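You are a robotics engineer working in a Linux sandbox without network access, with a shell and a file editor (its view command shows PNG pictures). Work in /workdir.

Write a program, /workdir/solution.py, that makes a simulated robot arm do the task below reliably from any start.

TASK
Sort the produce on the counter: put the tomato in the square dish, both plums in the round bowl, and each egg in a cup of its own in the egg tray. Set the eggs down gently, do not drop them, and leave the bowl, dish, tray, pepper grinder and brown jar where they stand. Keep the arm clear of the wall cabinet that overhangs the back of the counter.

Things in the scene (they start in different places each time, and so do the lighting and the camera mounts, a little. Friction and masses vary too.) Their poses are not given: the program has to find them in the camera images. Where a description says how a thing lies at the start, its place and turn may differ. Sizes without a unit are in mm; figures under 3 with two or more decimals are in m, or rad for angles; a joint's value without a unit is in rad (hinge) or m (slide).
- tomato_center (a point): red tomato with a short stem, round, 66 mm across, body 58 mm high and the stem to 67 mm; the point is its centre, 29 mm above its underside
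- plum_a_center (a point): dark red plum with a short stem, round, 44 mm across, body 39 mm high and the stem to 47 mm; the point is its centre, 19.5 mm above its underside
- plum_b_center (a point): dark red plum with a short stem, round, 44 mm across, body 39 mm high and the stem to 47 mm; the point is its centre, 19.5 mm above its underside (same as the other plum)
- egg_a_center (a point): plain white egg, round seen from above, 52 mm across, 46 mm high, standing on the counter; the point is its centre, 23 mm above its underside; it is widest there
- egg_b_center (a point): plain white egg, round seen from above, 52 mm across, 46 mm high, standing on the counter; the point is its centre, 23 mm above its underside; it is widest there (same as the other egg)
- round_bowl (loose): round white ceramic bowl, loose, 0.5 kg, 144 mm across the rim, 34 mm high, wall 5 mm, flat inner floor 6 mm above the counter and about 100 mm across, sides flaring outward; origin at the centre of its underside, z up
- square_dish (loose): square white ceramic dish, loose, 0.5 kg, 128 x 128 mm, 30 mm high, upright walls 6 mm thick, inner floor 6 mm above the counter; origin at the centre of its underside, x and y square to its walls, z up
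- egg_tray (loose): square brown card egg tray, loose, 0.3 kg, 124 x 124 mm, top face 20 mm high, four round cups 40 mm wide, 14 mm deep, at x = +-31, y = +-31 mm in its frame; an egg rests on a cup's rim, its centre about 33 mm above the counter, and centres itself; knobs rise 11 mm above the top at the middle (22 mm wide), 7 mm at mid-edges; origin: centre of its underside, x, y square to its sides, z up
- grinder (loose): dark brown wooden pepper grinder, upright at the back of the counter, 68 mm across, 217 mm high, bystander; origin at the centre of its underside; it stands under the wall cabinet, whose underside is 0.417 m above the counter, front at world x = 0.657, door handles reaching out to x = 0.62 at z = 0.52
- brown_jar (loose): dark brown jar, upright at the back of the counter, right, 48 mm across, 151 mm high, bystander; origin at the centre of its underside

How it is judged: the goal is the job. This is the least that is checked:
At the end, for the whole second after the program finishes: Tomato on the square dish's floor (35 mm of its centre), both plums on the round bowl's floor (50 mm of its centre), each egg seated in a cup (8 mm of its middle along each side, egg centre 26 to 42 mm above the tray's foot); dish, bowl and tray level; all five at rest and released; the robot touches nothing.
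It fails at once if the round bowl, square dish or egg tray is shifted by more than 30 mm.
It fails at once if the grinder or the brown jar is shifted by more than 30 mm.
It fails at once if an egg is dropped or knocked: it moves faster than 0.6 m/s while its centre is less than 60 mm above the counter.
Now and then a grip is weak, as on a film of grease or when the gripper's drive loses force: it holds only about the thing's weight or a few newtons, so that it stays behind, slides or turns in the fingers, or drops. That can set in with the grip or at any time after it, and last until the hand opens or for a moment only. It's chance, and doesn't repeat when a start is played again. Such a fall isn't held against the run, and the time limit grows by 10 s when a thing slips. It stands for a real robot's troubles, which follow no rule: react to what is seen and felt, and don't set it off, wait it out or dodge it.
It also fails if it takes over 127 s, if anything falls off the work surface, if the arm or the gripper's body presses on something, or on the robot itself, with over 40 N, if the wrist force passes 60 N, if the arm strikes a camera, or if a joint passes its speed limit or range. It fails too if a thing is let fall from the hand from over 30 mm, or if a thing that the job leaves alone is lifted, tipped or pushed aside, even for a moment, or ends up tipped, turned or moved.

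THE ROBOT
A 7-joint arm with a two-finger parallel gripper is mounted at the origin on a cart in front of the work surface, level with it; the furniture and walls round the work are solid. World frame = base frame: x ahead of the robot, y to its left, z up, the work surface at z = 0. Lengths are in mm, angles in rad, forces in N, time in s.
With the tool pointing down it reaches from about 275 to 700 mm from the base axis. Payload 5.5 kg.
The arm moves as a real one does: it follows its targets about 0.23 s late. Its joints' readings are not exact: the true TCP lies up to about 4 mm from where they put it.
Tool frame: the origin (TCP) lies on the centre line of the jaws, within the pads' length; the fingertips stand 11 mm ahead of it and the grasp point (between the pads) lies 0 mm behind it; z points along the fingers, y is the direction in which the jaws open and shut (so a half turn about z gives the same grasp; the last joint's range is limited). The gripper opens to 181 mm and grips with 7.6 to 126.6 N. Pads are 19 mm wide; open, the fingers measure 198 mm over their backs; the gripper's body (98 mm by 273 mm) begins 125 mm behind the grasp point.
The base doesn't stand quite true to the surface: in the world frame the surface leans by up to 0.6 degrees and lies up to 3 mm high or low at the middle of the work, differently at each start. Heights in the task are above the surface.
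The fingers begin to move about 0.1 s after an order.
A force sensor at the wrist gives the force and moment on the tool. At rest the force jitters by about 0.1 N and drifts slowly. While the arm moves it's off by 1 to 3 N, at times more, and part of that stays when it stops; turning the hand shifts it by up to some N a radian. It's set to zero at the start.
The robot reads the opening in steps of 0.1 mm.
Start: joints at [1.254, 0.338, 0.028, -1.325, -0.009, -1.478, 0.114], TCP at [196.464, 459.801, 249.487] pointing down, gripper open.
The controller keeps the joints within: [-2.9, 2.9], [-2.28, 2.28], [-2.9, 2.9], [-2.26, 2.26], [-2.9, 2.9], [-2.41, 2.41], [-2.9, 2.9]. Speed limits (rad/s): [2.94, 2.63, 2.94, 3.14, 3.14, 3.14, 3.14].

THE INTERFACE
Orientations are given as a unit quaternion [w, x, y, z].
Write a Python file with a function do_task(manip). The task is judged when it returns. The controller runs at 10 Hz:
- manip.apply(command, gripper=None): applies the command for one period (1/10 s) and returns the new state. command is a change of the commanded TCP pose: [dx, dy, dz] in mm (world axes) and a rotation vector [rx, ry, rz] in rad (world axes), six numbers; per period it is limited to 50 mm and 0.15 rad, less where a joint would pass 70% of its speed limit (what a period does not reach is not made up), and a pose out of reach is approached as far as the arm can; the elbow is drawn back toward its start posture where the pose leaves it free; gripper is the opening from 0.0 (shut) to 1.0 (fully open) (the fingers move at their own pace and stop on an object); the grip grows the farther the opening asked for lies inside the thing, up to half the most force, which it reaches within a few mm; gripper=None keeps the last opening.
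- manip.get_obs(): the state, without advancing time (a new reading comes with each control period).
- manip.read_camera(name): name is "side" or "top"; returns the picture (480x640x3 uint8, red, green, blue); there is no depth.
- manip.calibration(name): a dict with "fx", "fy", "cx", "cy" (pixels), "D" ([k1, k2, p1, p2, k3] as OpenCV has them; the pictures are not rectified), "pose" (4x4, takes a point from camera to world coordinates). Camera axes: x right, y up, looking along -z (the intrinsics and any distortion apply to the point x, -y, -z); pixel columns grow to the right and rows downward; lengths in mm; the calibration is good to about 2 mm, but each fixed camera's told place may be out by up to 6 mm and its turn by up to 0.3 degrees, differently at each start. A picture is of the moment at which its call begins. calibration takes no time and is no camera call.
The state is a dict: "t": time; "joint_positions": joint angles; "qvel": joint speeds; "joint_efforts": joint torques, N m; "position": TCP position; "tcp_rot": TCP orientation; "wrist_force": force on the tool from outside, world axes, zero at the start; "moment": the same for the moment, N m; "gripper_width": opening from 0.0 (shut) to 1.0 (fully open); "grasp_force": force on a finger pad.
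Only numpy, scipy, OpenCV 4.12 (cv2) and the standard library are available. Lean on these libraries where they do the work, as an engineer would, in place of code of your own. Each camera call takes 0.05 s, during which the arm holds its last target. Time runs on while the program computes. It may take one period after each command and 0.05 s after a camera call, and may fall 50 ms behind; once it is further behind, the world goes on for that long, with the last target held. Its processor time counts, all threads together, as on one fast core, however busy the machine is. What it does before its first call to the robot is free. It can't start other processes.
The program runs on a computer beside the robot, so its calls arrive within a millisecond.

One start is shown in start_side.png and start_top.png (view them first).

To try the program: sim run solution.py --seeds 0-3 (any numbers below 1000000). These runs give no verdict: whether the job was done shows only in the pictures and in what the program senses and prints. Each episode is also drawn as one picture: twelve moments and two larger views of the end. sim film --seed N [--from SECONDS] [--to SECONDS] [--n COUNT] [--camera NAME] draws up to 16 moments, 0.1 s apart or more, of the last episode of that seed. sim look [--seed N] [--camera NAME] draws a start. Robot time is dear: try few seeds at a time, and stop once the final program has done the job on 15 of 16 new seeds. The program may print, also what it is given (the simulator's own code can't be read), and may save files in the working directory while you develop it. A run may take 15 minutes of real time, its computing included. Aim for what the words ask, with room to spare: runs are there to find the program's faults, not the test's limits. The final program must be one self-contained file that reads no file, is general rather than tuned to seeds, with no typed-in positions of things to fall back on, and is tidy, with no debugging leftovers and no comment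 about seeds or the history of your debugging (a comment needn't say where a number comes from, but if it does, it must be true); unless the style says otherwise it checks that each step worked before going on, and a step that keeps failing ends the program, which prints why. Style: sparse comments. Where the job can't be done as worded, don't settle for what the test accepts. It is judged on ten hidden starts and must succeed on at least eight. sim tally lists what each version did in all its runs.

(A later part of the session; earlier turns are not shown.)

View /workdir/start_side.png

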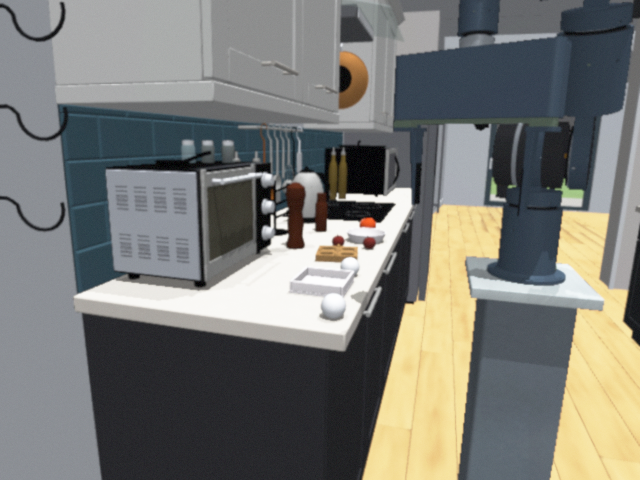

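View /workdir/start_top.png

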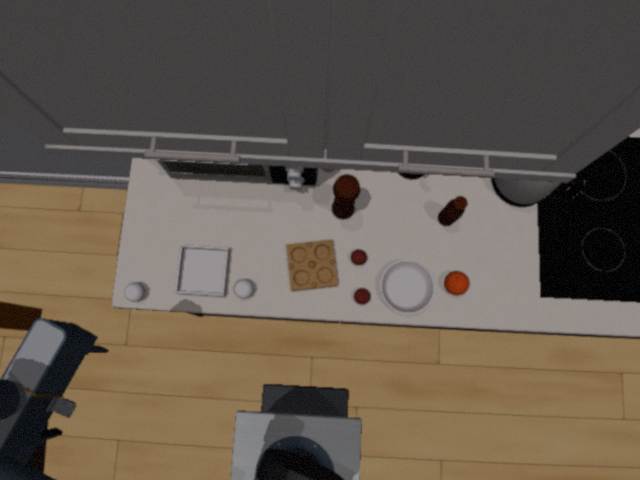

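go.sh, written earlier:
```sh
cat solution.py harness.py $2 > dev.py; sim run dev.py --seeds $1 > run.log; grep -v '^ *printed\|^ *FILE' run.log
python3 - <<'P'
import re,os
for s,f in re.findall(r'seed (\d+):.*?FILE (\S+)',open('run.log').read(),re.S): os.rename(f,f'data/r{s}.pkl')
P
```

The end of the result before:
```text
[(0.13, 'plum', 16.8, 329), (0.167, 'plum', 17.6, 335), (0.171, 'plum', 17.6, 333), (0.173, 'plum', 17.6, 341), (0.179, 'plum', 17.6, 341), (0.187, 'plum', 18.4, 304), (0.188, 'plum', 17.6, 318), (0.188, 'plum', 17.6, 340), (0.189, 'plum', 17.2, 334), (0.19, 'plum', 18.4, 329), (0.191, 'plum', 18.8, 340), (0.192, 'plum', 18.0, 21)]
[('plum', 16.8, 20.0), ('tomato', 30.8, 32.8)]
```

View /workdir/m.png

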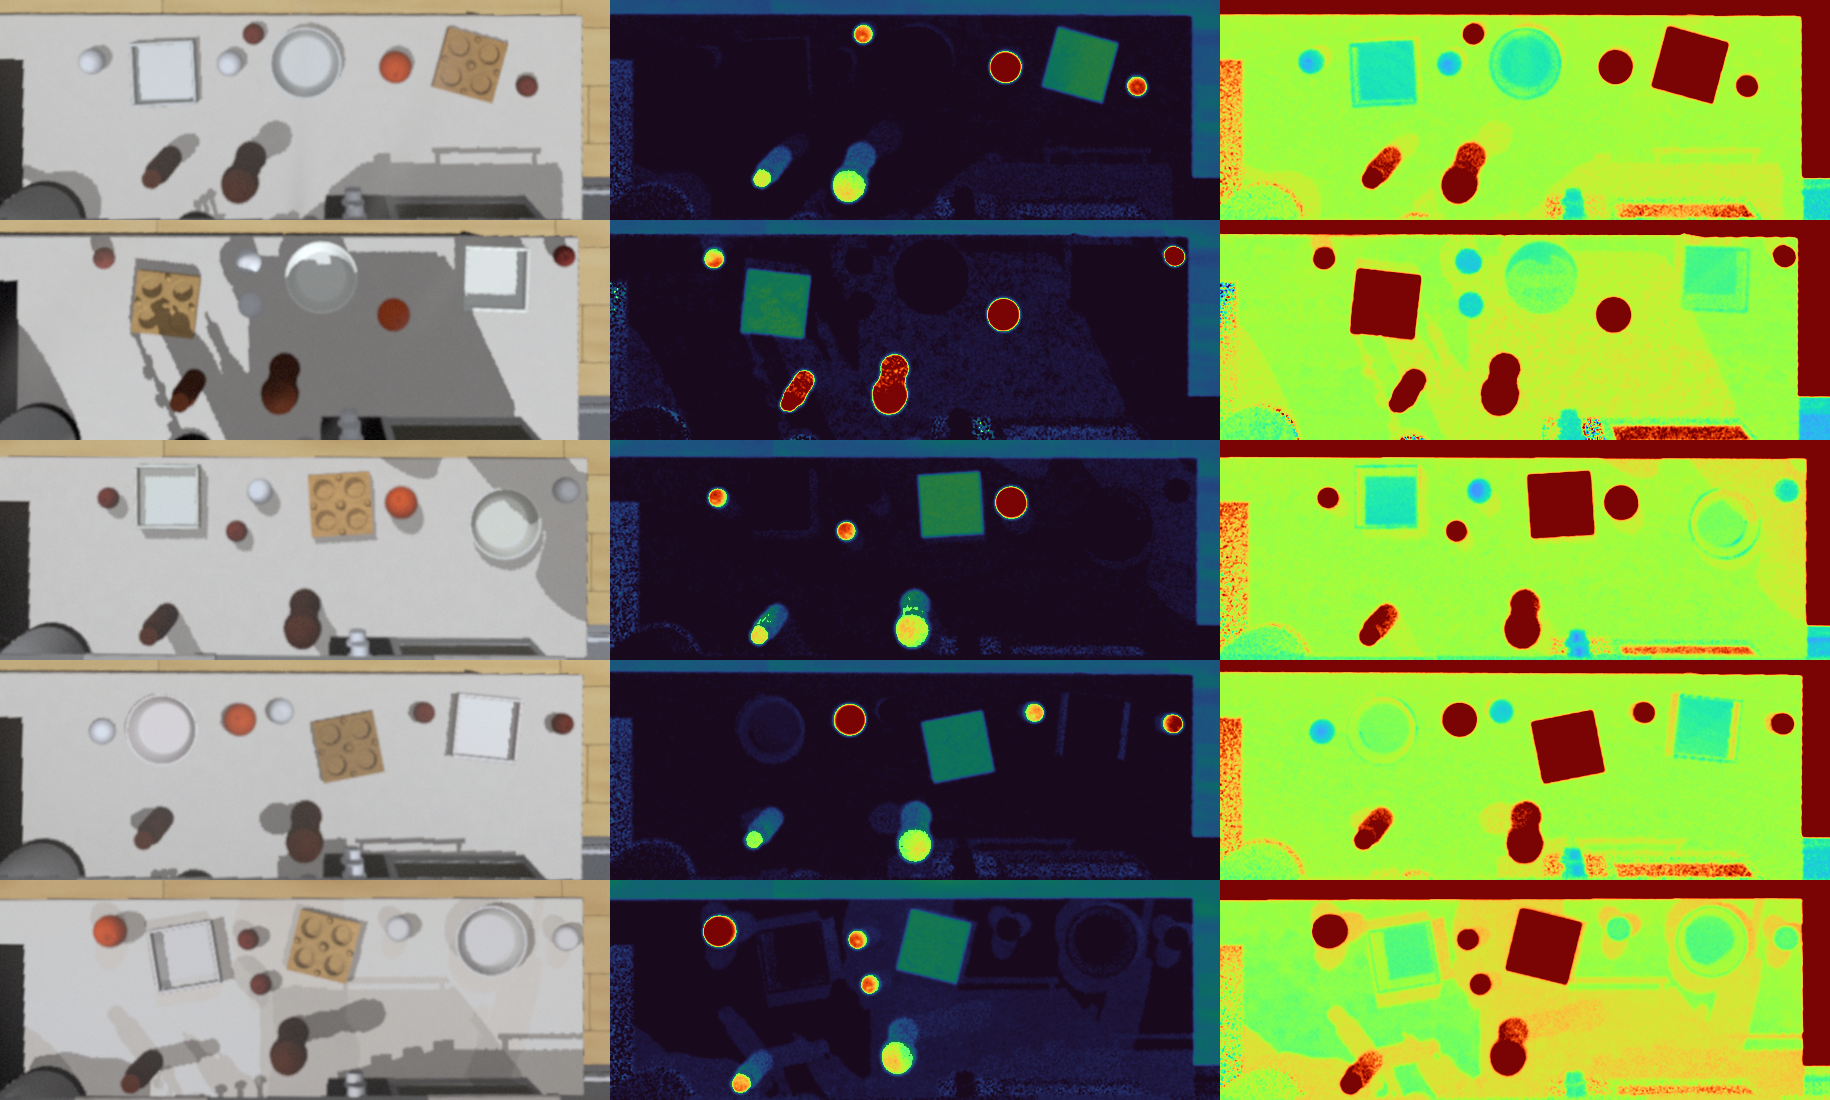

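```bash
cd /workdir; cp solution.py prev.py; python3 - <<'E'
s=open('solution.py').read()
def rep(a,b):
    global s
    assert s.count(a)==1,a
    s=s.replace(a,b)
rep("kernel.astype(np.float32))","kernel.astype(np.float32), borderType=cv2.BORDER_CONSTANT)")
rep('''        found = []
        for yaw in np.radians(np.arange(-45''','''        allowed = allowed & (PLAN[..., 0] < CABINET_X)
        found = []
        for yaw in np.radians(np.arange(-45''')
rep("(self.redness > 0.1) & (g - b < 0.75 * (r - g))","(self.redness > 0.045) & (g - b < 0.7 * (r - g))")
rep("(self.warmth > 0.14)","(self.warmth > 0.12)")
rep("(self.warmth < 0.12) & (g > 0.4)","(self.warmth < 0.12) & (g > 0.33) & ~self.red")
rep("abs(size - radius) < 6.5",'''{"tomato": 26, "plum": 12}[kind] < size < radius + 6''')
a=s.index('        """White, round in outline');b=s.index("        found = []\n        for _ in range(COUNT")
s=s[:a]+'''        """White, round in outline and, unlike a shadow, domed and cooler in tint than the counter."""
        radius = RADIUS["egg"]
        d = offsets(radius + 3)
        outline = self.edge_match(abs(abs(d) - radius + 1) < 3.5, np.angle(d)).clip(0)
        dome = mound(self.grey, 19, 0.015)
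        tint = mound(-cv2.GaussianBlur(self.warmth.clip(None, 0.06), (0, 0), 1.2), 24, 0.003)
        score = (np.sqrt(outline * dome) + tint) / 2 * trust * (disc_mean(self.white, 18) > 0.8)
'''+s[b:]
rep('''def polish(''','''def mound(field, radius, noise):
    """How evenly the field falls off outward on a ring of this radius, from 0 to 1."""
    grad, d = gradient(field), offsets(radius + 4)
    grad /= np.hypot(abs(grad), noise)
    ring = abs(abs(d) - radius) < 3.5
    inward = -np.exp(1j * np.angle(d)) * ring / ring.sum()
    return (correlate(grad.real, inward.real) + correlate(grad.imag, inward.imag)).clip(0)


def polish(''')
rep("above the counter\n\n    def local","above the counter\n    seen: bool = True\n\n    def local")
rep('''        order = np.argsort(''','''        delivered = [item for item in self.scene.produce if self.scene.is_sorted(item)]
        order = np.argsort(''')
rep('''            if not self.missing():
                return
''','''            if not self.missing():
                return
        # An item that was set down but is not seen now still takes up its place.
        self.scene.produce += [replace(item, seen=False) for item in delivered if item.kind in self.missing()
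                               and all(norm(item.xy - p.xy) > 25 for p in self.scene.produce)]
''')
rep("[item.kind for item in self.scene.produce]","[item.kind for item in self.scene.produce if item.seen]")
rep("self.scene.produce if not self.scene.is_sorted(item)]","self.scene.produce if item.seen and not self.scene.is_sorted(item)]")
rep('''jaw_gap(move.drop_room), 6))
''','''jaw_gap(move.drop_room), 6))
        item.xy, item.base = xy, self.scene.rest_height(xy)
''')
rep('''        for seen in view.red_fruit(self.trust > 0) + view.eggs(self.trust):
            seen.base = self.scene.rest_height(self.locate(seen, CENTRE[seen.kind] + FLOOR).xy)
            self.scene.produce.append(self.locate(seen, CENTRE[seen.kind] + seen.base))''','''        for item in view.red_fruit(self.trust > 0) + view.eggs(self.trust):
            item.base = self.scene.rest_height(self.locate(item, CENTRE[item.kind] + FLOOR).xy)
            self.scene.produce.append(self.locate(item, CENTRE[item.kind] + item.base))''')
open('solution.py','w').write(s)
E
cat > marg.py <<'E'
import pickle,glob,re,numpy as np,types,sys
from common import load
import prev
src=open('solution.py').read().replace('        found = []\n        for _ in range(COUNT','        self.S=score.copy()\n        found = []\n        for _ in range(COUNT').replace('        return max(found, key=lambda f: f[0])','        SQ.append(max(f[0] for f in found))\n        return max(found, key=lambda f: f[0])').replace('        if score < 0.2:','        SQ.append(score)\n        if score < 0.2:').replace('            if score < 0.01:','            SQ.append(score)\n            if score < 0.01:')
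S=types.ModuleType('S');sys.modules['S']=S;S.SQ=[];exec(src,S.__dict__);S.Job.calibrate=lambda s:None
obs=load(0)['obs']
class M:
    def __init__(s,c):s.c=c
    def calibration(s,n):return s.c
    def get_obs(s):return obs
    def read_camera(s,n):return s.im
sets=[(f's{s}',load(s)['top_cal'],[np.mean(load(s)['top'][:3],0)]) for s in [*range(24),*range(300,348)]]
for f in glob.glob('data/r[0-9]*.pkl'):
    d=pickle.load(open(f,'rb'));sets.append((f[5:-4],d['cal'],[v[1] for v in d['views'][:1]+d['views'][3:]]))
R=[]
for n,c,ims in sets:
    m=M(c);m.im=ims[0];j=S.Job(m);j.survey()
    if j.scene.fixtures['dish'].xy[0]>600:print('dish',n)
    for k,m.im in enumerate(ims):
        v=j.view();new=v.red_fruit(j.trust>0)+v.eggs(j.trust);o=[]
        pv=prev.View(j.camera,[m.im]);old=pv.red_fruit(j.trust>0)+pv.eggs(j.trust)
        dd=[(t.kind,t.xy.round()) for t in new if min(S.norm(t.xy-p.xy) for p in old)>2.5]
        if len(new)!=5 or dd:print(n,k,len(new),dd)
        for _ in range(3):g,b=S.peak(v.S);o.append(round(float(b),2));v.S[S.norm(S.PLAN-g)<44]=0
        R.append((o[1],o[2],n,k))
print(len(R));print(sorted(R)[:16]);print(sorted(R,key=lambda r:-r[1])[:8]);print(np.reshape(S.SQ,(-1,5)).min(0))
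E
python3 marg.py
```

```text
s5 0 3 []
s8 0 4 []
s15 0 4 []
s302 0 3 []
s317 0 5 [('egg', array([546., 472.]))]
s318 0 5 [('egg', array([528., 475.]))]
s320 0 2 []
s322 0 5 [('egg', array([ 442., -177.]))]
s324 0 5 [('egg', array([421., 493.]))]
s335 0 5 [('egg', array([ 523., -160.]))]
s339 0 3 []
r20 8 5 [('egg', array([539., -59.]))]
r22 1 5 [('egg', array([415., 478.]))]
r23 8 5 [('egg', array([547.,  52.]))]
r15 0 4 []
r15 1 4 []
r15 2 4 []
r15 3 4 []
r15 4 4 []
r102 0 5 [('egg', array([444., 476.]))]
r5 0 3 []
r5 1 3 []
r5 2 3 []
r5 3 4 []
r5 4 4 []
r21 4 4 []
r21 5 4 []
r21 6 4 []
r21 7 4 []
r21 8 4 []
r21 9 4 []
r21 10 3 []
r21 11 3 []
r8 0 4 []
r8 1 4 []
r8 2 4 []
r8 3 3 []
r8 4 4 []
r8 5 4 []
r9 3 5 [('egg', array([548., 322.]))]
r9 4 5 [('egg', array([548., 322.]))]
260
[(0.38, 0.38, 'r21', 10), (0.38, 0.38, 'r21', 11), (0.39, 0.35, 'r15', 1), (0.39, 0.35, 'r15', 2), (0.39, 0.35, 'r15', 4), (0.39, 0.36, 'r15', 3), (0.39, 0.38, 'r5', 4), (0.39, 0.39, 'r5', 1), (0.39, 0.39, 'r5', 2), (0.39, 0.39, 'r5', 3), (0.4, 0.35, 'r15', 0), (0.4, 0.37, 's302', 0), (0.4, 0.38, 'r5', 0), (0.4, 0.38, 's5', 0), (0.4, 0.39, 'r8', 0), (0.4, 0.39, 's339', 0)]
[(0.82, 0.58, 's319', 0), (0.79, 0.52, 's334', 0), (0.5, 0.5, 's22', 0), (0.5, 0.5, 'r22', 0), (0.5, 0.5, 'r22', 1), (0.52, 0.5, 'r22', 2), (0.8, 0.5, 'r21', 6), (0.59, 0.49, 's16', 0)]
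[0.7674535  0.5324374  0.48141834 0.03881872 0.02011608]
```

```bash
cd /workdir; python3 - <<'E'
s=open('solution.py').read()
def rep(a,b):
    global s
    assert s.count(a)==1,a
    s=s.replace(a,b)
rep("(self.redness > 0.045) & (g - b < 0.7 * (r - g))","(self.redness > np.where(g < 0.6, 0.05, 0.12)) & (g - b < 0.7 * (r - g))")
rep("domed and cooler","domed or cooler")
rep('''        tint = mound(-cv2.GaussianBlur(self.warmth.clip(None, 0.06), (0, 0), 1.2), 24, 0.003)
        score = (np.sqrt(outline * dome) + tint) / 2 * trust''','''        tint = mound(-cv2.GaussianBlur(self.warmth, (0, 0), 1.2), 24, 0.003) * (disc_mean(self.white, 32) > 0.97)
        score = np.maximum(np.sqrt(outline * dome), tint ** 1.5) * trust''')
open('solution.py','w').write(s)
E
python3 marg.py; python3 ov.py m0.png 300 301 307 320 322 329 334 335 345
```

View /workdir/m0.png

```text
s13 0 5 [('egg', array([474., 466.]))]
s23 0 5 [('egg', array([ 561., -138.]))]
s316 0 5 [('egg', array([ 547., -183.]))]
s335 0 5 [('egg', array([ 529., -159.]))]
r20 2 5 [('egg', array([ 529., -127.]))]
r20 3 5 [('egg', array([ 529., -127.]))]
r20 4 5 [('egg', array([ 529., -127.]))]
r23 0 5 [('egg', array([ 561., -138.]))]
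r23 1 5 [('egg', array([ 558., -140.]))]
r23 2 5 [('egg', array([ 560., -137.]))]
r23 8 5 [('egg', array([547.,  52.]))]
r102 0 5 [('egg', array([444., 476.]))]
r102 1 5 [('egg', array([443., 476.]))]
r102 2 5 [('egg', array([443., 476.]))]
r21 4 4 []
r21 5 4 []
r21 6 4 []
r21 7 4 []
r21 8 4 []
r21 9 4 []
r21 10 3 []
r21 11 3 []
260
[(0.37, 0.33, 'r21', 10), (0.37, 0.33, 'r21', 11), (0.43, 0.37, 'r21', 8), (0.44, 0.37, 'r21', 9), (0.65, 0.34, 'r100', 1), (0.66, 0.34, 'r100', 0), (0.66, 0.36, 'r100', 2), (0.68, 0.3, 'r6', 0), (0.68, 0.32, 's317', 0), (0.69, 0.3, 's6', 0), (0.69, 0.33, 's318', 0), (0.69, 0.33, 's339', 0), (0.69, 0.35, 'r6', 1), (0.69, 0.35, 's342', 0), (0.7, 0.35, 'r4', 0), (0.7, 0.35, 's4', 0)]
[(0.84, 0.56, 's335', 0), (0.85, 0.47, 's319', 0), (0.78, 0.46, 's320', 0), (0.85, 0.46, 'r106', 1), (0.78, 0.45, 's2', 0), (0.85, 0.45, 's12', 0), (0.78, 0.45, 'r2', 0), (0.78, 0.45, 'r2', 2)]
[0.7674535  0.5324374  0.48141834 0.03881872 0.02011608]
```

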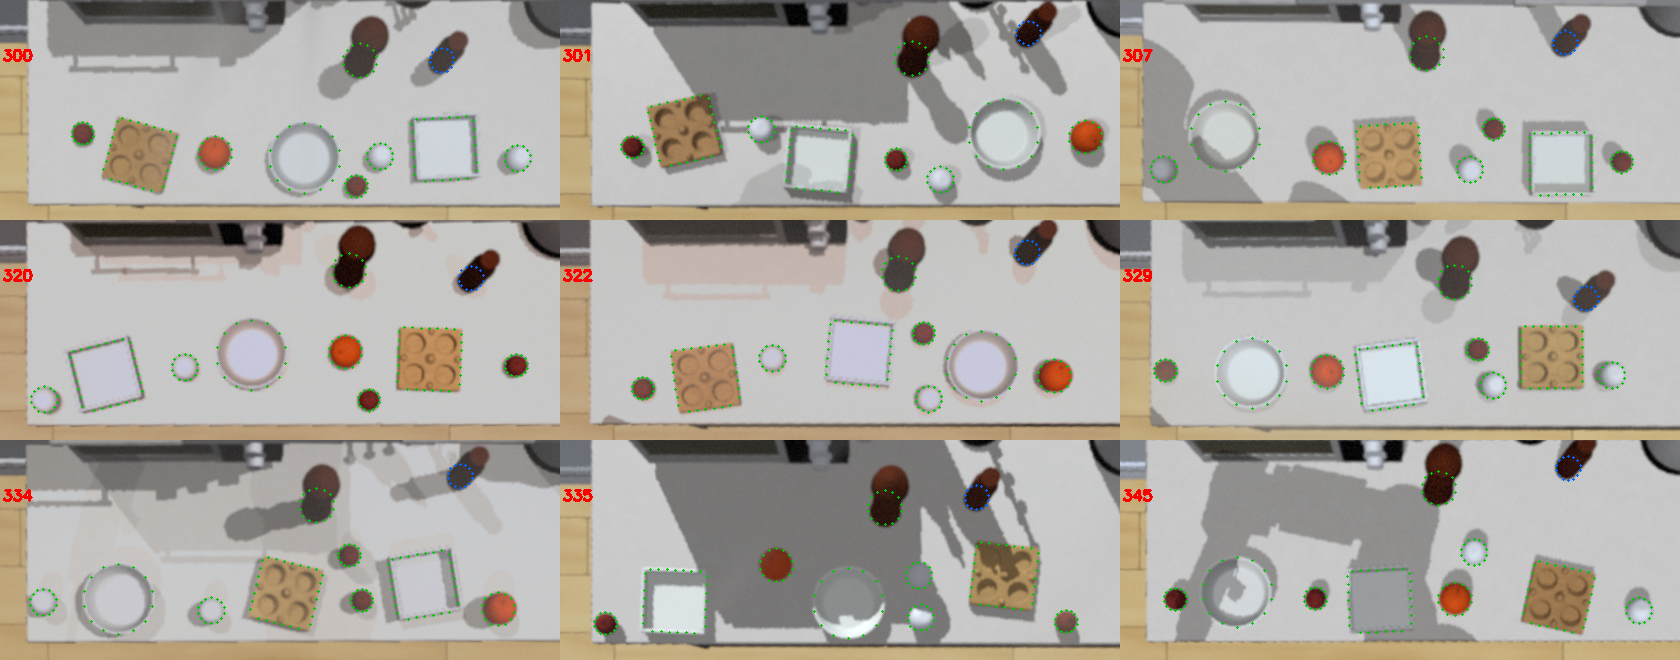

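```bash
cd /workdir; sed -i 's/best > 0.42/best > 0.5/; s/np.where(crockery, 0.8, 1.0)/np.where(crockery, 0.9, 1.0)/' solution.py; cat > cmp.py <<'E'
import pickle,prev
from common import load
from solution import *
T=[];K=7
px=lambda p:np.round((((p-PLAN_ORIGIN)/CELL+.5)*K-.5)[...,::-1]).astype(int)
for n,k,xy in (('s13',0,(474,466)),('s23',0,(561,-138)),('s316',0,(547,-183)),('s335',0,(529,-159)),('s335',0,(445,-160)),('r20',2,(529,-127)),('r102',0,(444,476))):
    d=pickle.load(open(f'data/{n}.pkl','rb'));c,im=(d['top_cal'],d['top'][:3]) if n[0]=='s' else (d['cal'],[d['views'][k][1]])
    cam=Camera(c);v=View(cam,im);m=norm(PLAN-xy)<20;e=v.eggs(m)[0].xy;o=prev.View(cam,im).eggs(m);t=disc_centre(-cv2.GaussianBlur(v.warmth,(0,0),1.2),e,26);col=[]
    print(n,(t-e).round(1),[(p.xy-e).round(1) for p in o])
    for img in (v.image*200,np.dstack([128-v.warmth*1500]*3)):
        a=cv2.resize(np.clip(img,0,255).astype('u1'),None,fx=K,fy=K,interpolation=cv2.INTER_CUBIC)
        for c,cl in [(e,(0,255,0)),(t,(0,0,255))]+[(p.xy,(255,0,0)) for p in o]:
            for p in px(c+26*directions(16)):cv2.circle(a,tuple(p),2,cl,-1)
        col.append(cv2.getRectSubPix(a,(270,270),tuple(px(e).astype(float))))
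    T.append(np.vstack(col))
cv2.imwrite('m.png',np.hstack(T)[...,::-1])
E
python3 cmp.py
```

View /workdir/m.png

```text
s13 [0.4 0.1] [array([ 0.3, -3. ])]
s23 [-1.5 -1.9] [array([2. , 2.3])]
s316 [1.7 0.5] [array([-2.4, -1.7])]
s335 [-0.6  0.1] []
s335 [-1.6 -0.8] [array([0.2, 0.1])]
Traceback (most recent call last):
  File "/workdir/cmp.py", line 8, in <module>
    cam=Camera(c);v=View(cam,im);m=norm(PLAN-xy)<20;e=v.eggs(m)[0].xy;o=prev.View(cam,im).eggs(m);t=disc_centre(-cv2.GaussianBlur(v.warmth,(0,0),1.2),e,26);col=[]
                                                      ~~~~~~~~~^^^
IndexError: list index out of range
```

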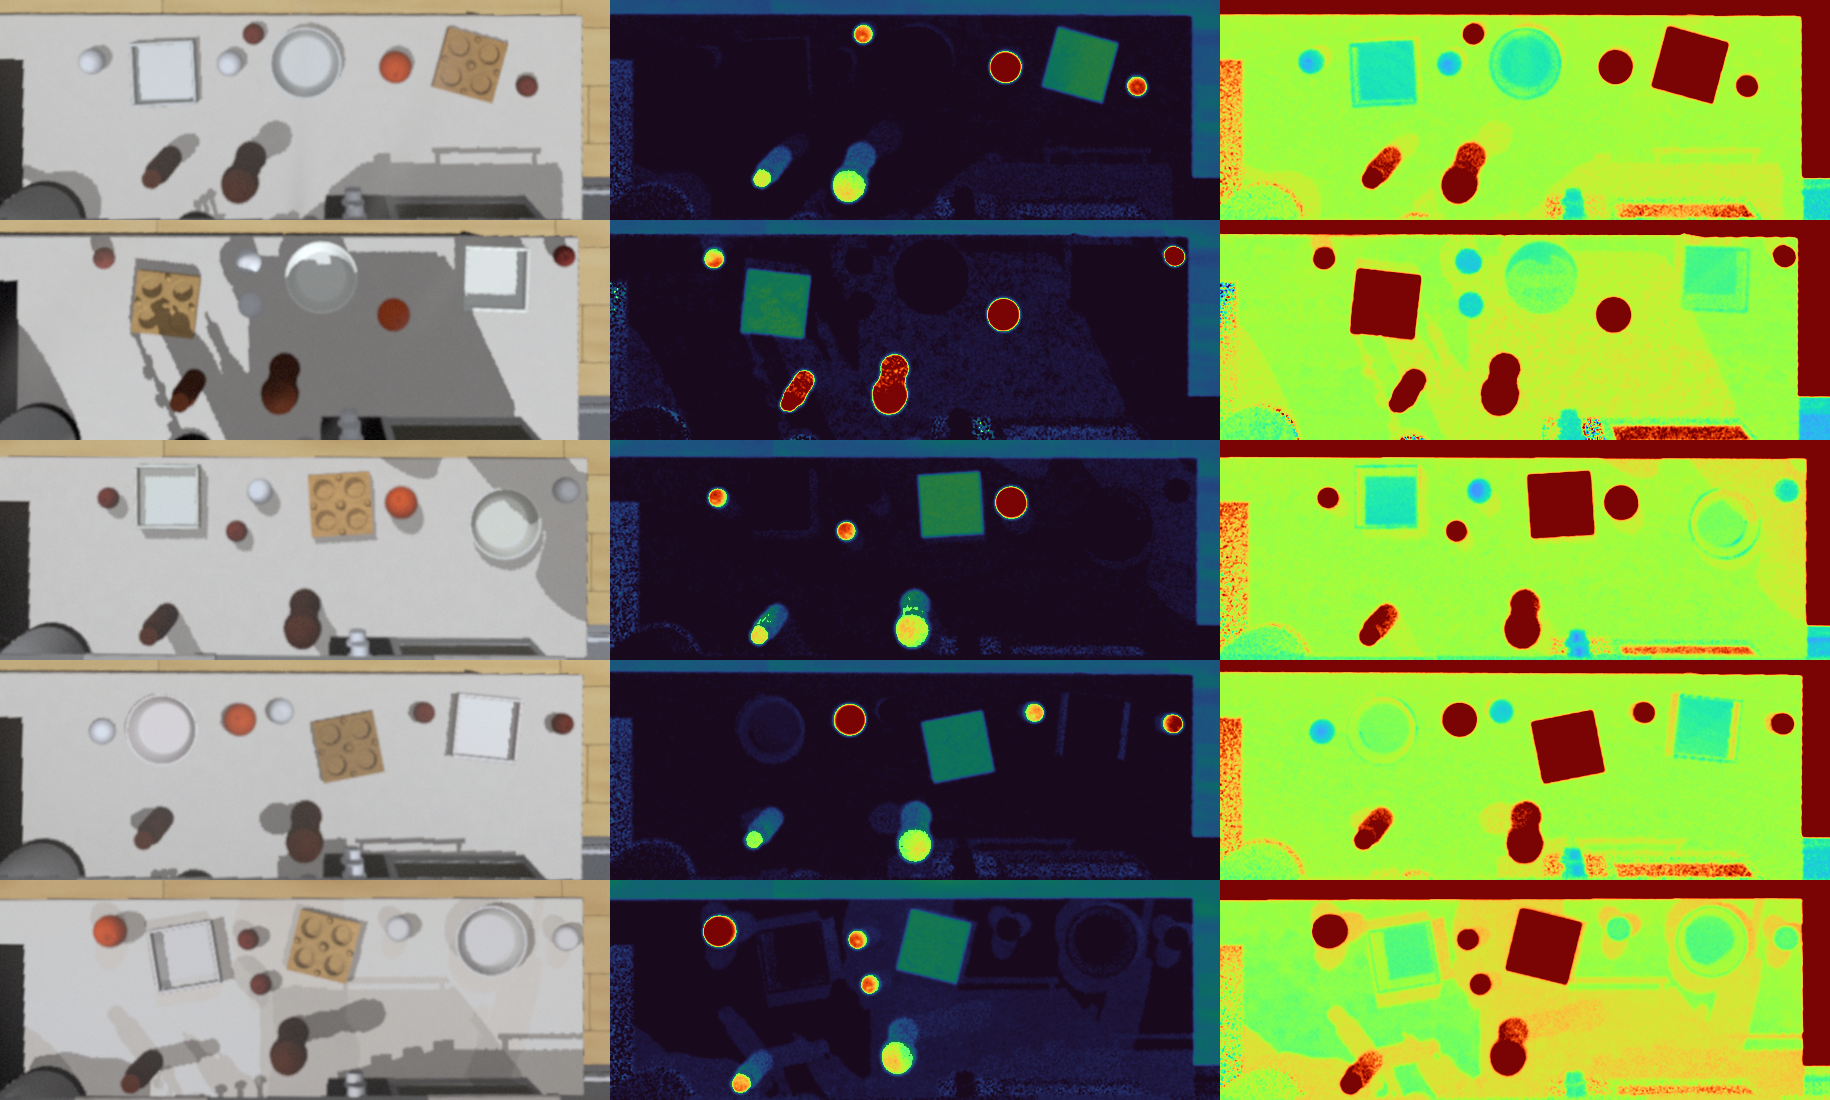

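```bash
cd /workdir; bash go.sh 300-301; bash go.sh 335; python3 ends.py 300 301 335; sim tally | tail -2
```

View /workdir/m.png

```text
seed 300: ran (102.1 s, 1.65 s of it while the program computed)
  peaks (forces smoothed over 0.04 s; joint_speed as a share of its limit): {'wrist_N': 16.38, 'joint_speed': 0.45}
      4.3 RESYNC [ 0.9 -2.1  0.2]
      7.0 RESYNC [-0.8  2.9  0.2]
     10.1 cal [620. 320.] [-4.8 -4.2] 2.3
     18.4 cal [ 620. -430.] [-8.9 -1.1] 1.8
     25.6 RESYNC [-0.3 -0.7 -0.2]
     20.5 tomato [497.3 133.3  27.   -0.7   0.1] -> [ 509.  -327.9   33.    -0.7    0.1] room 39 20 c 3 w 63.1 F 36 touch 0.4 err [2.9 2.3] 
     37.0 egg [ 493.3 -198.8   26.    -0.1    0.2] -> [515.1 244.6  37.7  -0.1   0.3] room 30 10 c 19 w 48.7 F 29 touch 1.5 err [0.5 1.7] 
     52.4 plum [535.5 397.3  19.5   0.    0. ] -> [463.  -48.2  25.5   0.    0. ] room 28 8 c 19 w 40.9 F 32 touch -2.6 err [0.8 1.1] 
     68.5 plum [ 434.1 -152.2   19.5    0.4    0. ] -> [515.  -48.2  25.5   0.    0. ] room 20 8 c 23 w 41.5 F 5 touch None err [ 3.5 -0.2] 
     83.2 egg [ 490.9 -475.2   26.    -0.3    0.1] -> [471.8 320.8  37.2  -0.3   0.2] room 46 8 c 21 w 48.4 F 42 touch 2.4 err [0.  0.6] 
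    All five are seen in their places.
seed 301: ran (102.17 s, 1.92 s of it while the program computed)
  peaks (forces smoothed over 0.04 s; joint_speed as a share of its limit): {'wrist_N': 16.21, 'joint_speed': 0.4}
      9.8 cal [620. 220.] [ -7.8 -10.9] -0.8
     18.5 cal [ 620. -430.] [-7.6 -7.5] -0.4
     20.6 tomato [ 537.3 -486.8   27.     0.7    0.2] -> [487.7  49.4  33.    0.7   0.2] room 56 21 c 4 w 63.1 F 37 touch 0.2 err [-3.7 -0.2] 
     37.1 egg [547.2 166.7  26.    0.1   0.2] -> [568.2 358.8  37.5   0.1   0.2] room 22 11 c 16 w 49.5 F 21 touch 0.8 err [1.1 1.7] 
     51.4 plum [512.8 426.4  19.5  -0.7   0.1] -> [ 510.8 -320.6   25.5    0.     0.1] room 21 9 c 21 w 41.5 F 32 touch 2.6 err [2.8 2.9] 
     68.3 egg [ 447.5 -193.7   26.    -1.3    0.1] -> [522.1 284.3  37.3  -1.3   0.1] room 50 10 c 18 w 49.5 F 22 touch 1.6 err [2.3 2.6] 
     84.8 plum [ 486.7 -104.2   19.5    0.     0.3] -> [ 562.8 -320.6   25.5    0.     0.2] room 58 8 c 28 w 41.7 F 26 touch -0.3 err [1.  1.3] 
    All five are seen in their places.
seed 300 drawn, picture: /workdir/pics/film_130_300.png
seed 301 drawn, picture: /workdir/pics/film_130_301.png
2 run
seed 335: ran (95.1 s, 1.95 s of it while the program computed)
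  peaks (forces smoothed over 0.04 s; joint_speed as a share of its limit): {'wrist_N': 18.3, 'joint_speed': 0.63}
      8.6 cal [600. 320.] [ -2.  -13.8] 4.1
     15.6 cal [ 580. -230.] [-5.  -6.8] 5.6
     17.3 tomato [551.4 138.   27.    0.    0.1] -> [477.9 341.4  33.    0.7   0. ] room 53 20 c 2 w 62.7 F 26 touch 0.2 err [-0.6 -0.5] 
     32.1 plum [432.  482.   19.5   0.    0. ] -> [501.1  -8.9  25.5   0.    0. ] room 43 8 c 19 w 40.9 F 33 touch -1.8 err [-0.6 -1.2] 
     48.4 egg [ 531.4 -151.2   26.    -0.1    0.3] -> [ 496.6 -350.    37.9   -0.1    0.3] room 45 11 c 17 w 49.1 F 36 touch None err [ 2.6 -0.4] 
     62.8 plum [ 441.4 -446.8   19.5    0.     0. ] -> [449.1  -8.9  25.5   0.    0. ] room 40 8 c 22 w 41.6 F 24 touch -0.5 err [-1.4 -0.6] 
     79.0 egg [ 447.2 -154.9   26.     0.     0.3] -> [ 558.2 -357.    37.     0.     0.2] room 41 10 c 21 w 48.7 F 30 touch 3.2 err [ 1.6 -0.5] 
    All five are seen in their places.
seed 335 drawn, picture: /workdir/pics/film_131_335.png
1 run
300 wrist x max 592 at t=15.8 [1.64 1.42 2.28 0.16 2.35 0.93 1.72]
301 wrist x max 592 at t=15.3 [1.64 1.45 2.25 0.19 2.36 0.93 0.92]
335 wrist x max 591 at t=13.9 [1.6  1.46 2.26 0.16 2.13 0.93 1.7 ]
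version 14, dev.py: 3 runs, on seeds 300-301,335; peak wrist force 18 N, highest fall 0 mm, largest shift of a thing to be left alone 0 mm
The program as it stands hasn't run.
```

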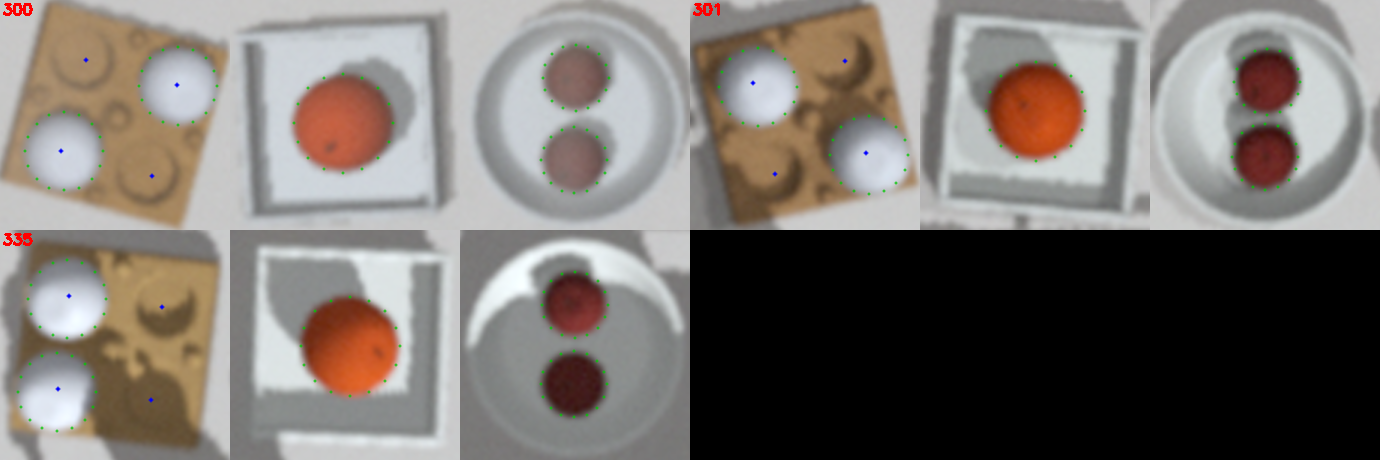

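```bash
cd /workdir; python3 - <<'E'
import pickle
from solution import *
d=pickle.load(open('data/r300.pkl','rb'));v=View(Camera(d['cal']),[d['views'][-1][1]])
for p in v.red_fruit(PLAN[...,0]<620):m=norm(PLAN-p.xy)<15;print(p.kind,v.grey[m].max(),v.redness[m].min())
s=open('solution.py').read()
s=s.replace("np.where(g < 0.6, 0.05, 0.12)","np.interp(g, [0.65, 0.85], [0.05, 0.12])")
open('solution.py','w').write(s)
E
python3 marg.py | grep -v "5 \[('egg" | cut -c1-200; awk 'length>120' solution.py | wc -l
```

```text
tomato 0.49347696 0.28769955
plum 0.53331107 0.09001554
plum 0.5580335 0.06115769
r21 4 4 []
r21 5 4 []
r21 6 4 []
r21 7 4 []
r21 8 3 []
r21 9 3 []
r21 10 3 []
r21 11 3 []
r300 4 5 [('plum', array([458., -50.]))]
r300 5 5 [('plum', array([458., -50.])), ('plum', array([513., -51.]))]
r300 6 5 [('plum', array([458., -50.])), ('plum', array([513., -51.]))]
281
[(0.41, 0.37, 'r21', 11), (0.42, 0.37, 'r21', 10), (0.43, 0.41, 'r21', 8), (0.44, 0.42, 'r21', 9), (0.65, 0.34, 'r100', 1), (0.66, 0.34, 'r100', 0), (0.66, 0.39, 'r100', 2), (0.68, 0.3, 'r6', 0), (0.6
[(0.84, 0.56, 's335', 0), (0.84, 0.56, 'r335', 0), (0.85, 0.55, 'r335', 1), (0.84, 0.55, 'r335', 2), (0.84, 0.55, 'r335', 3), (0.85, 0.55, 'r335', 4), (0.85, 0.55, 'r335', 5), (0.86, 0.49, 'r10', 1)]
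[0.7665076  0.5324374  0.48084444 0.03881872 0.02011608]
0
```

```bash
cd /workdir; sim run solution.py --seeds 400-407 > final.log; sim run solution.py --seeds 408-415 >> final.log; grep -v 'printed\|drawn' final.log | sed 's/peaks (.*limit)//'; python3 - <<'E'
import re,cv2,numpy as np
F=re.findall(r'picture: (\S+)',open('final.log').read())
T=[cv2.resize(cv2.imread(f)[810:1010,90:560],None,fx=1.4,fy=1.4,interpolation=cv2.INTER_CUBIC) for f in F];T+=[T[0]*0]*(-len(T)%3)
cv2.imwrite('m.png',np.vstack([np.hstack(T[i:i+3]) for i in range(0,len(T),3)]))
E
sim tally | tail -2
```

View /workdir/m.png

```text
seed 400: ran (93.64 s, 1.69 s of it while the program computed)
  : {'wrist_N': 17.15, 'joint_speed': 0.48}
    All five are seen in their places.
seed 401: ran (101.29 s, 1.64 s of it while the program computed)
  : {'wrist_N': 17.32, 'joint_speed': 0.43}
    All five are seen in their places.
seed 402: ran (98.33 s, 1.68 s of it while the program computed)
  : {'wrist_N': 19.6, 'joint_speed': 0.46}
    All five are seen in their places.
seed 403: ran (97.84 s, 1.59 s of it while the program computed)
  : {'wrist_N': 19.26, 'joint_speed': 0.51}
    All five are seen in their places.
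seed 404: ran (100.25 s, 1.7 s of it while the program computed)
  : {'wrist_N': 17.6, 'joint_speed': 0.48}
    All five are seen in their places.
seed 405: ran (98.48 s, 1.63 s of it while the program computed)
  : {'wrist_N': 15.73, 'joint_speed': 0.5}
    All five are seen in their places.
seed 406: ran (96.24 s, 1.69 s of it while the program computed)
  : {'wrist_N': 14.74, 'joint_speed': 0.43}
    All five are seen in their places.
seed 407: ran (97.37 s, 1.62 s of it while the program computed)
  : {'wrist_N': 17.33, 'joint_speed': 0.45}
    All five are seen in their places.
8 run
seed 408: ran (98.81 s, 1.66 s of it while the program computed)
  : {'wrist_N': 17.28, 'joint_speed': 0.54}
    All five are seen in their places.
seed 409: ran (95.44 s, 1.79 s of it while the program computed)
  : {'wrist_N': 16.34, 'joint_speed': 0.48}
    All five are seen in their places.
seed 410: ran (97.25 s, 1.8 s of it while the program computed)
  : {'wrist_N': 18.42, 'joint_speed': 0.47}
    All five are seen in their places.
seed 411: ran (94.91 s, 1.86 s of it while the program computed)
  : {'wrist_N': 17.74, 'joint_speed': 0.48}
    All five are seen in their places.
seed 412: ran (99.52 s, 1.68 s of it while the program computed)
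  : {'wrist_N': 22.58, 'joint_speed': 0.48}
    All five are seen in their places.
seed 413: ran (96.73 s, 1.68 s of it while the program computed)
  : {'wrist_N': 16.51, 'joint_speed': 0.44}
    All five are seen in their places.
seed 414: ran (101.52 s, 1.68 s of it while the program computed)
  : {'wrist_N': 18.64, 'joint_speed': 0.4}
    All five are seen in their places.
seed 415: ran (97.31 s, 1.66 s of it while the program computed)
  : {'wrist_N': 22.6, 'joint_speed': 0.52}
    All five are seen in their places.
8 run
version 14, dev.py: 3 runs, on seeds 300-301,335; peak wrist force 18 N, highest fall 0 mm, largest shift of a thing to be left alone 0 mm
version 15, solution.py as it stands: 16 runs, on seeds 400-415; peak wrist force 23 N, highest fall 1 mm, largest shift of a thing to be left alone 1 mm
```

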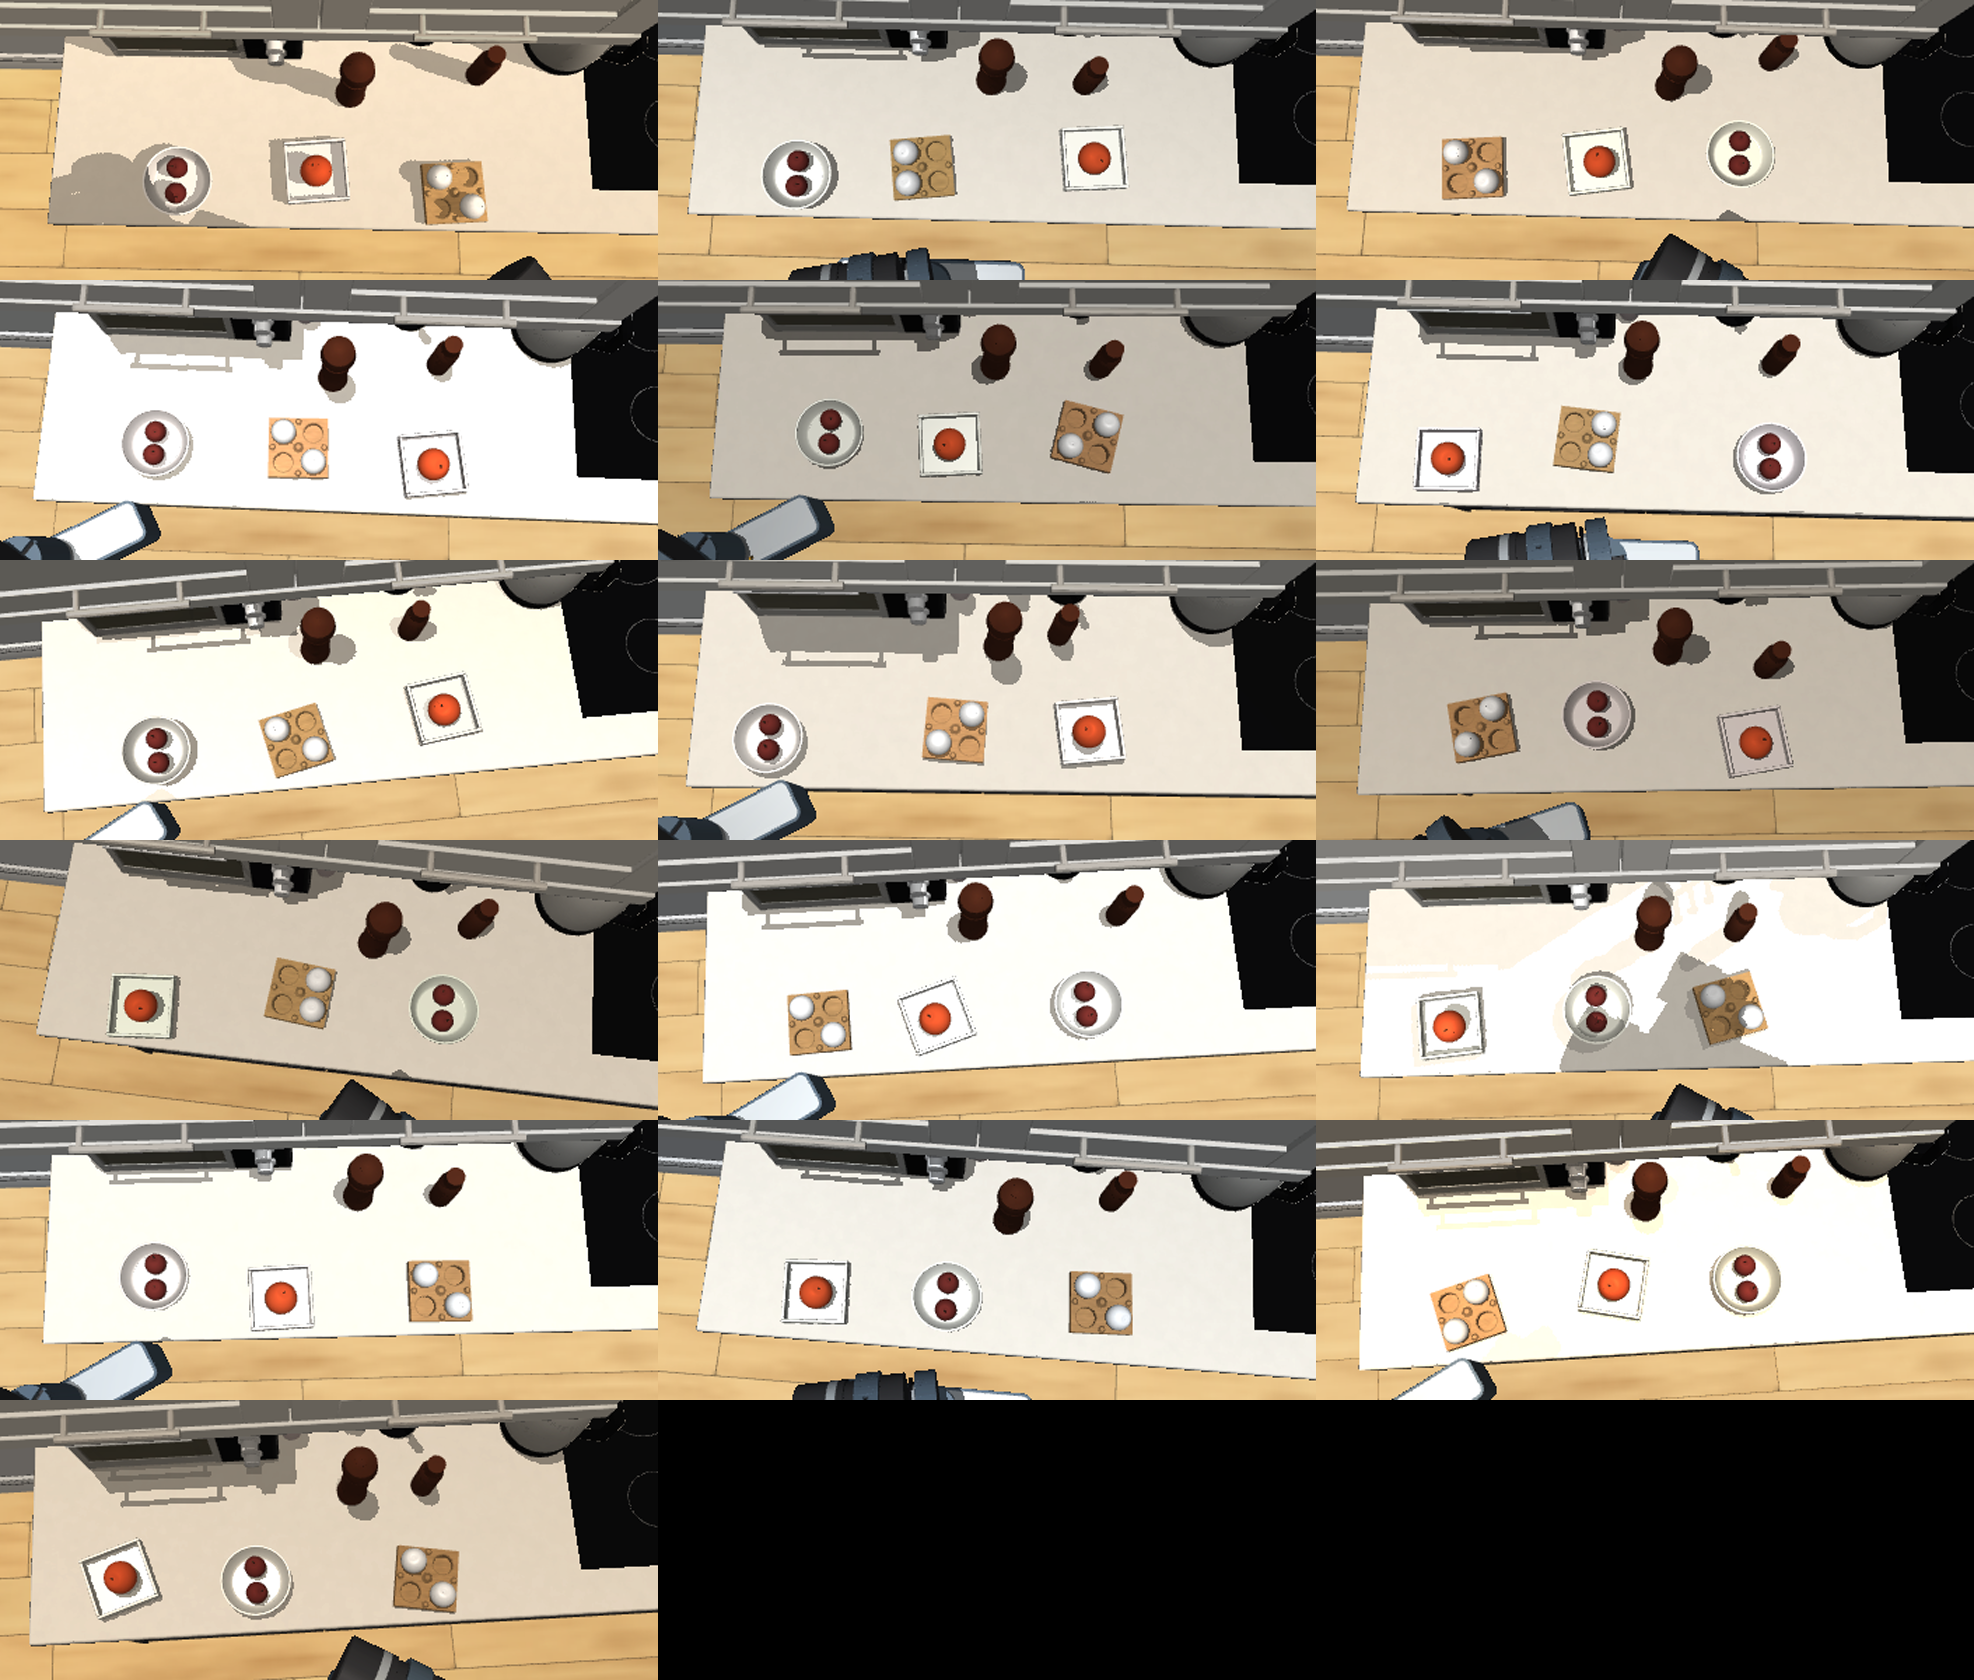

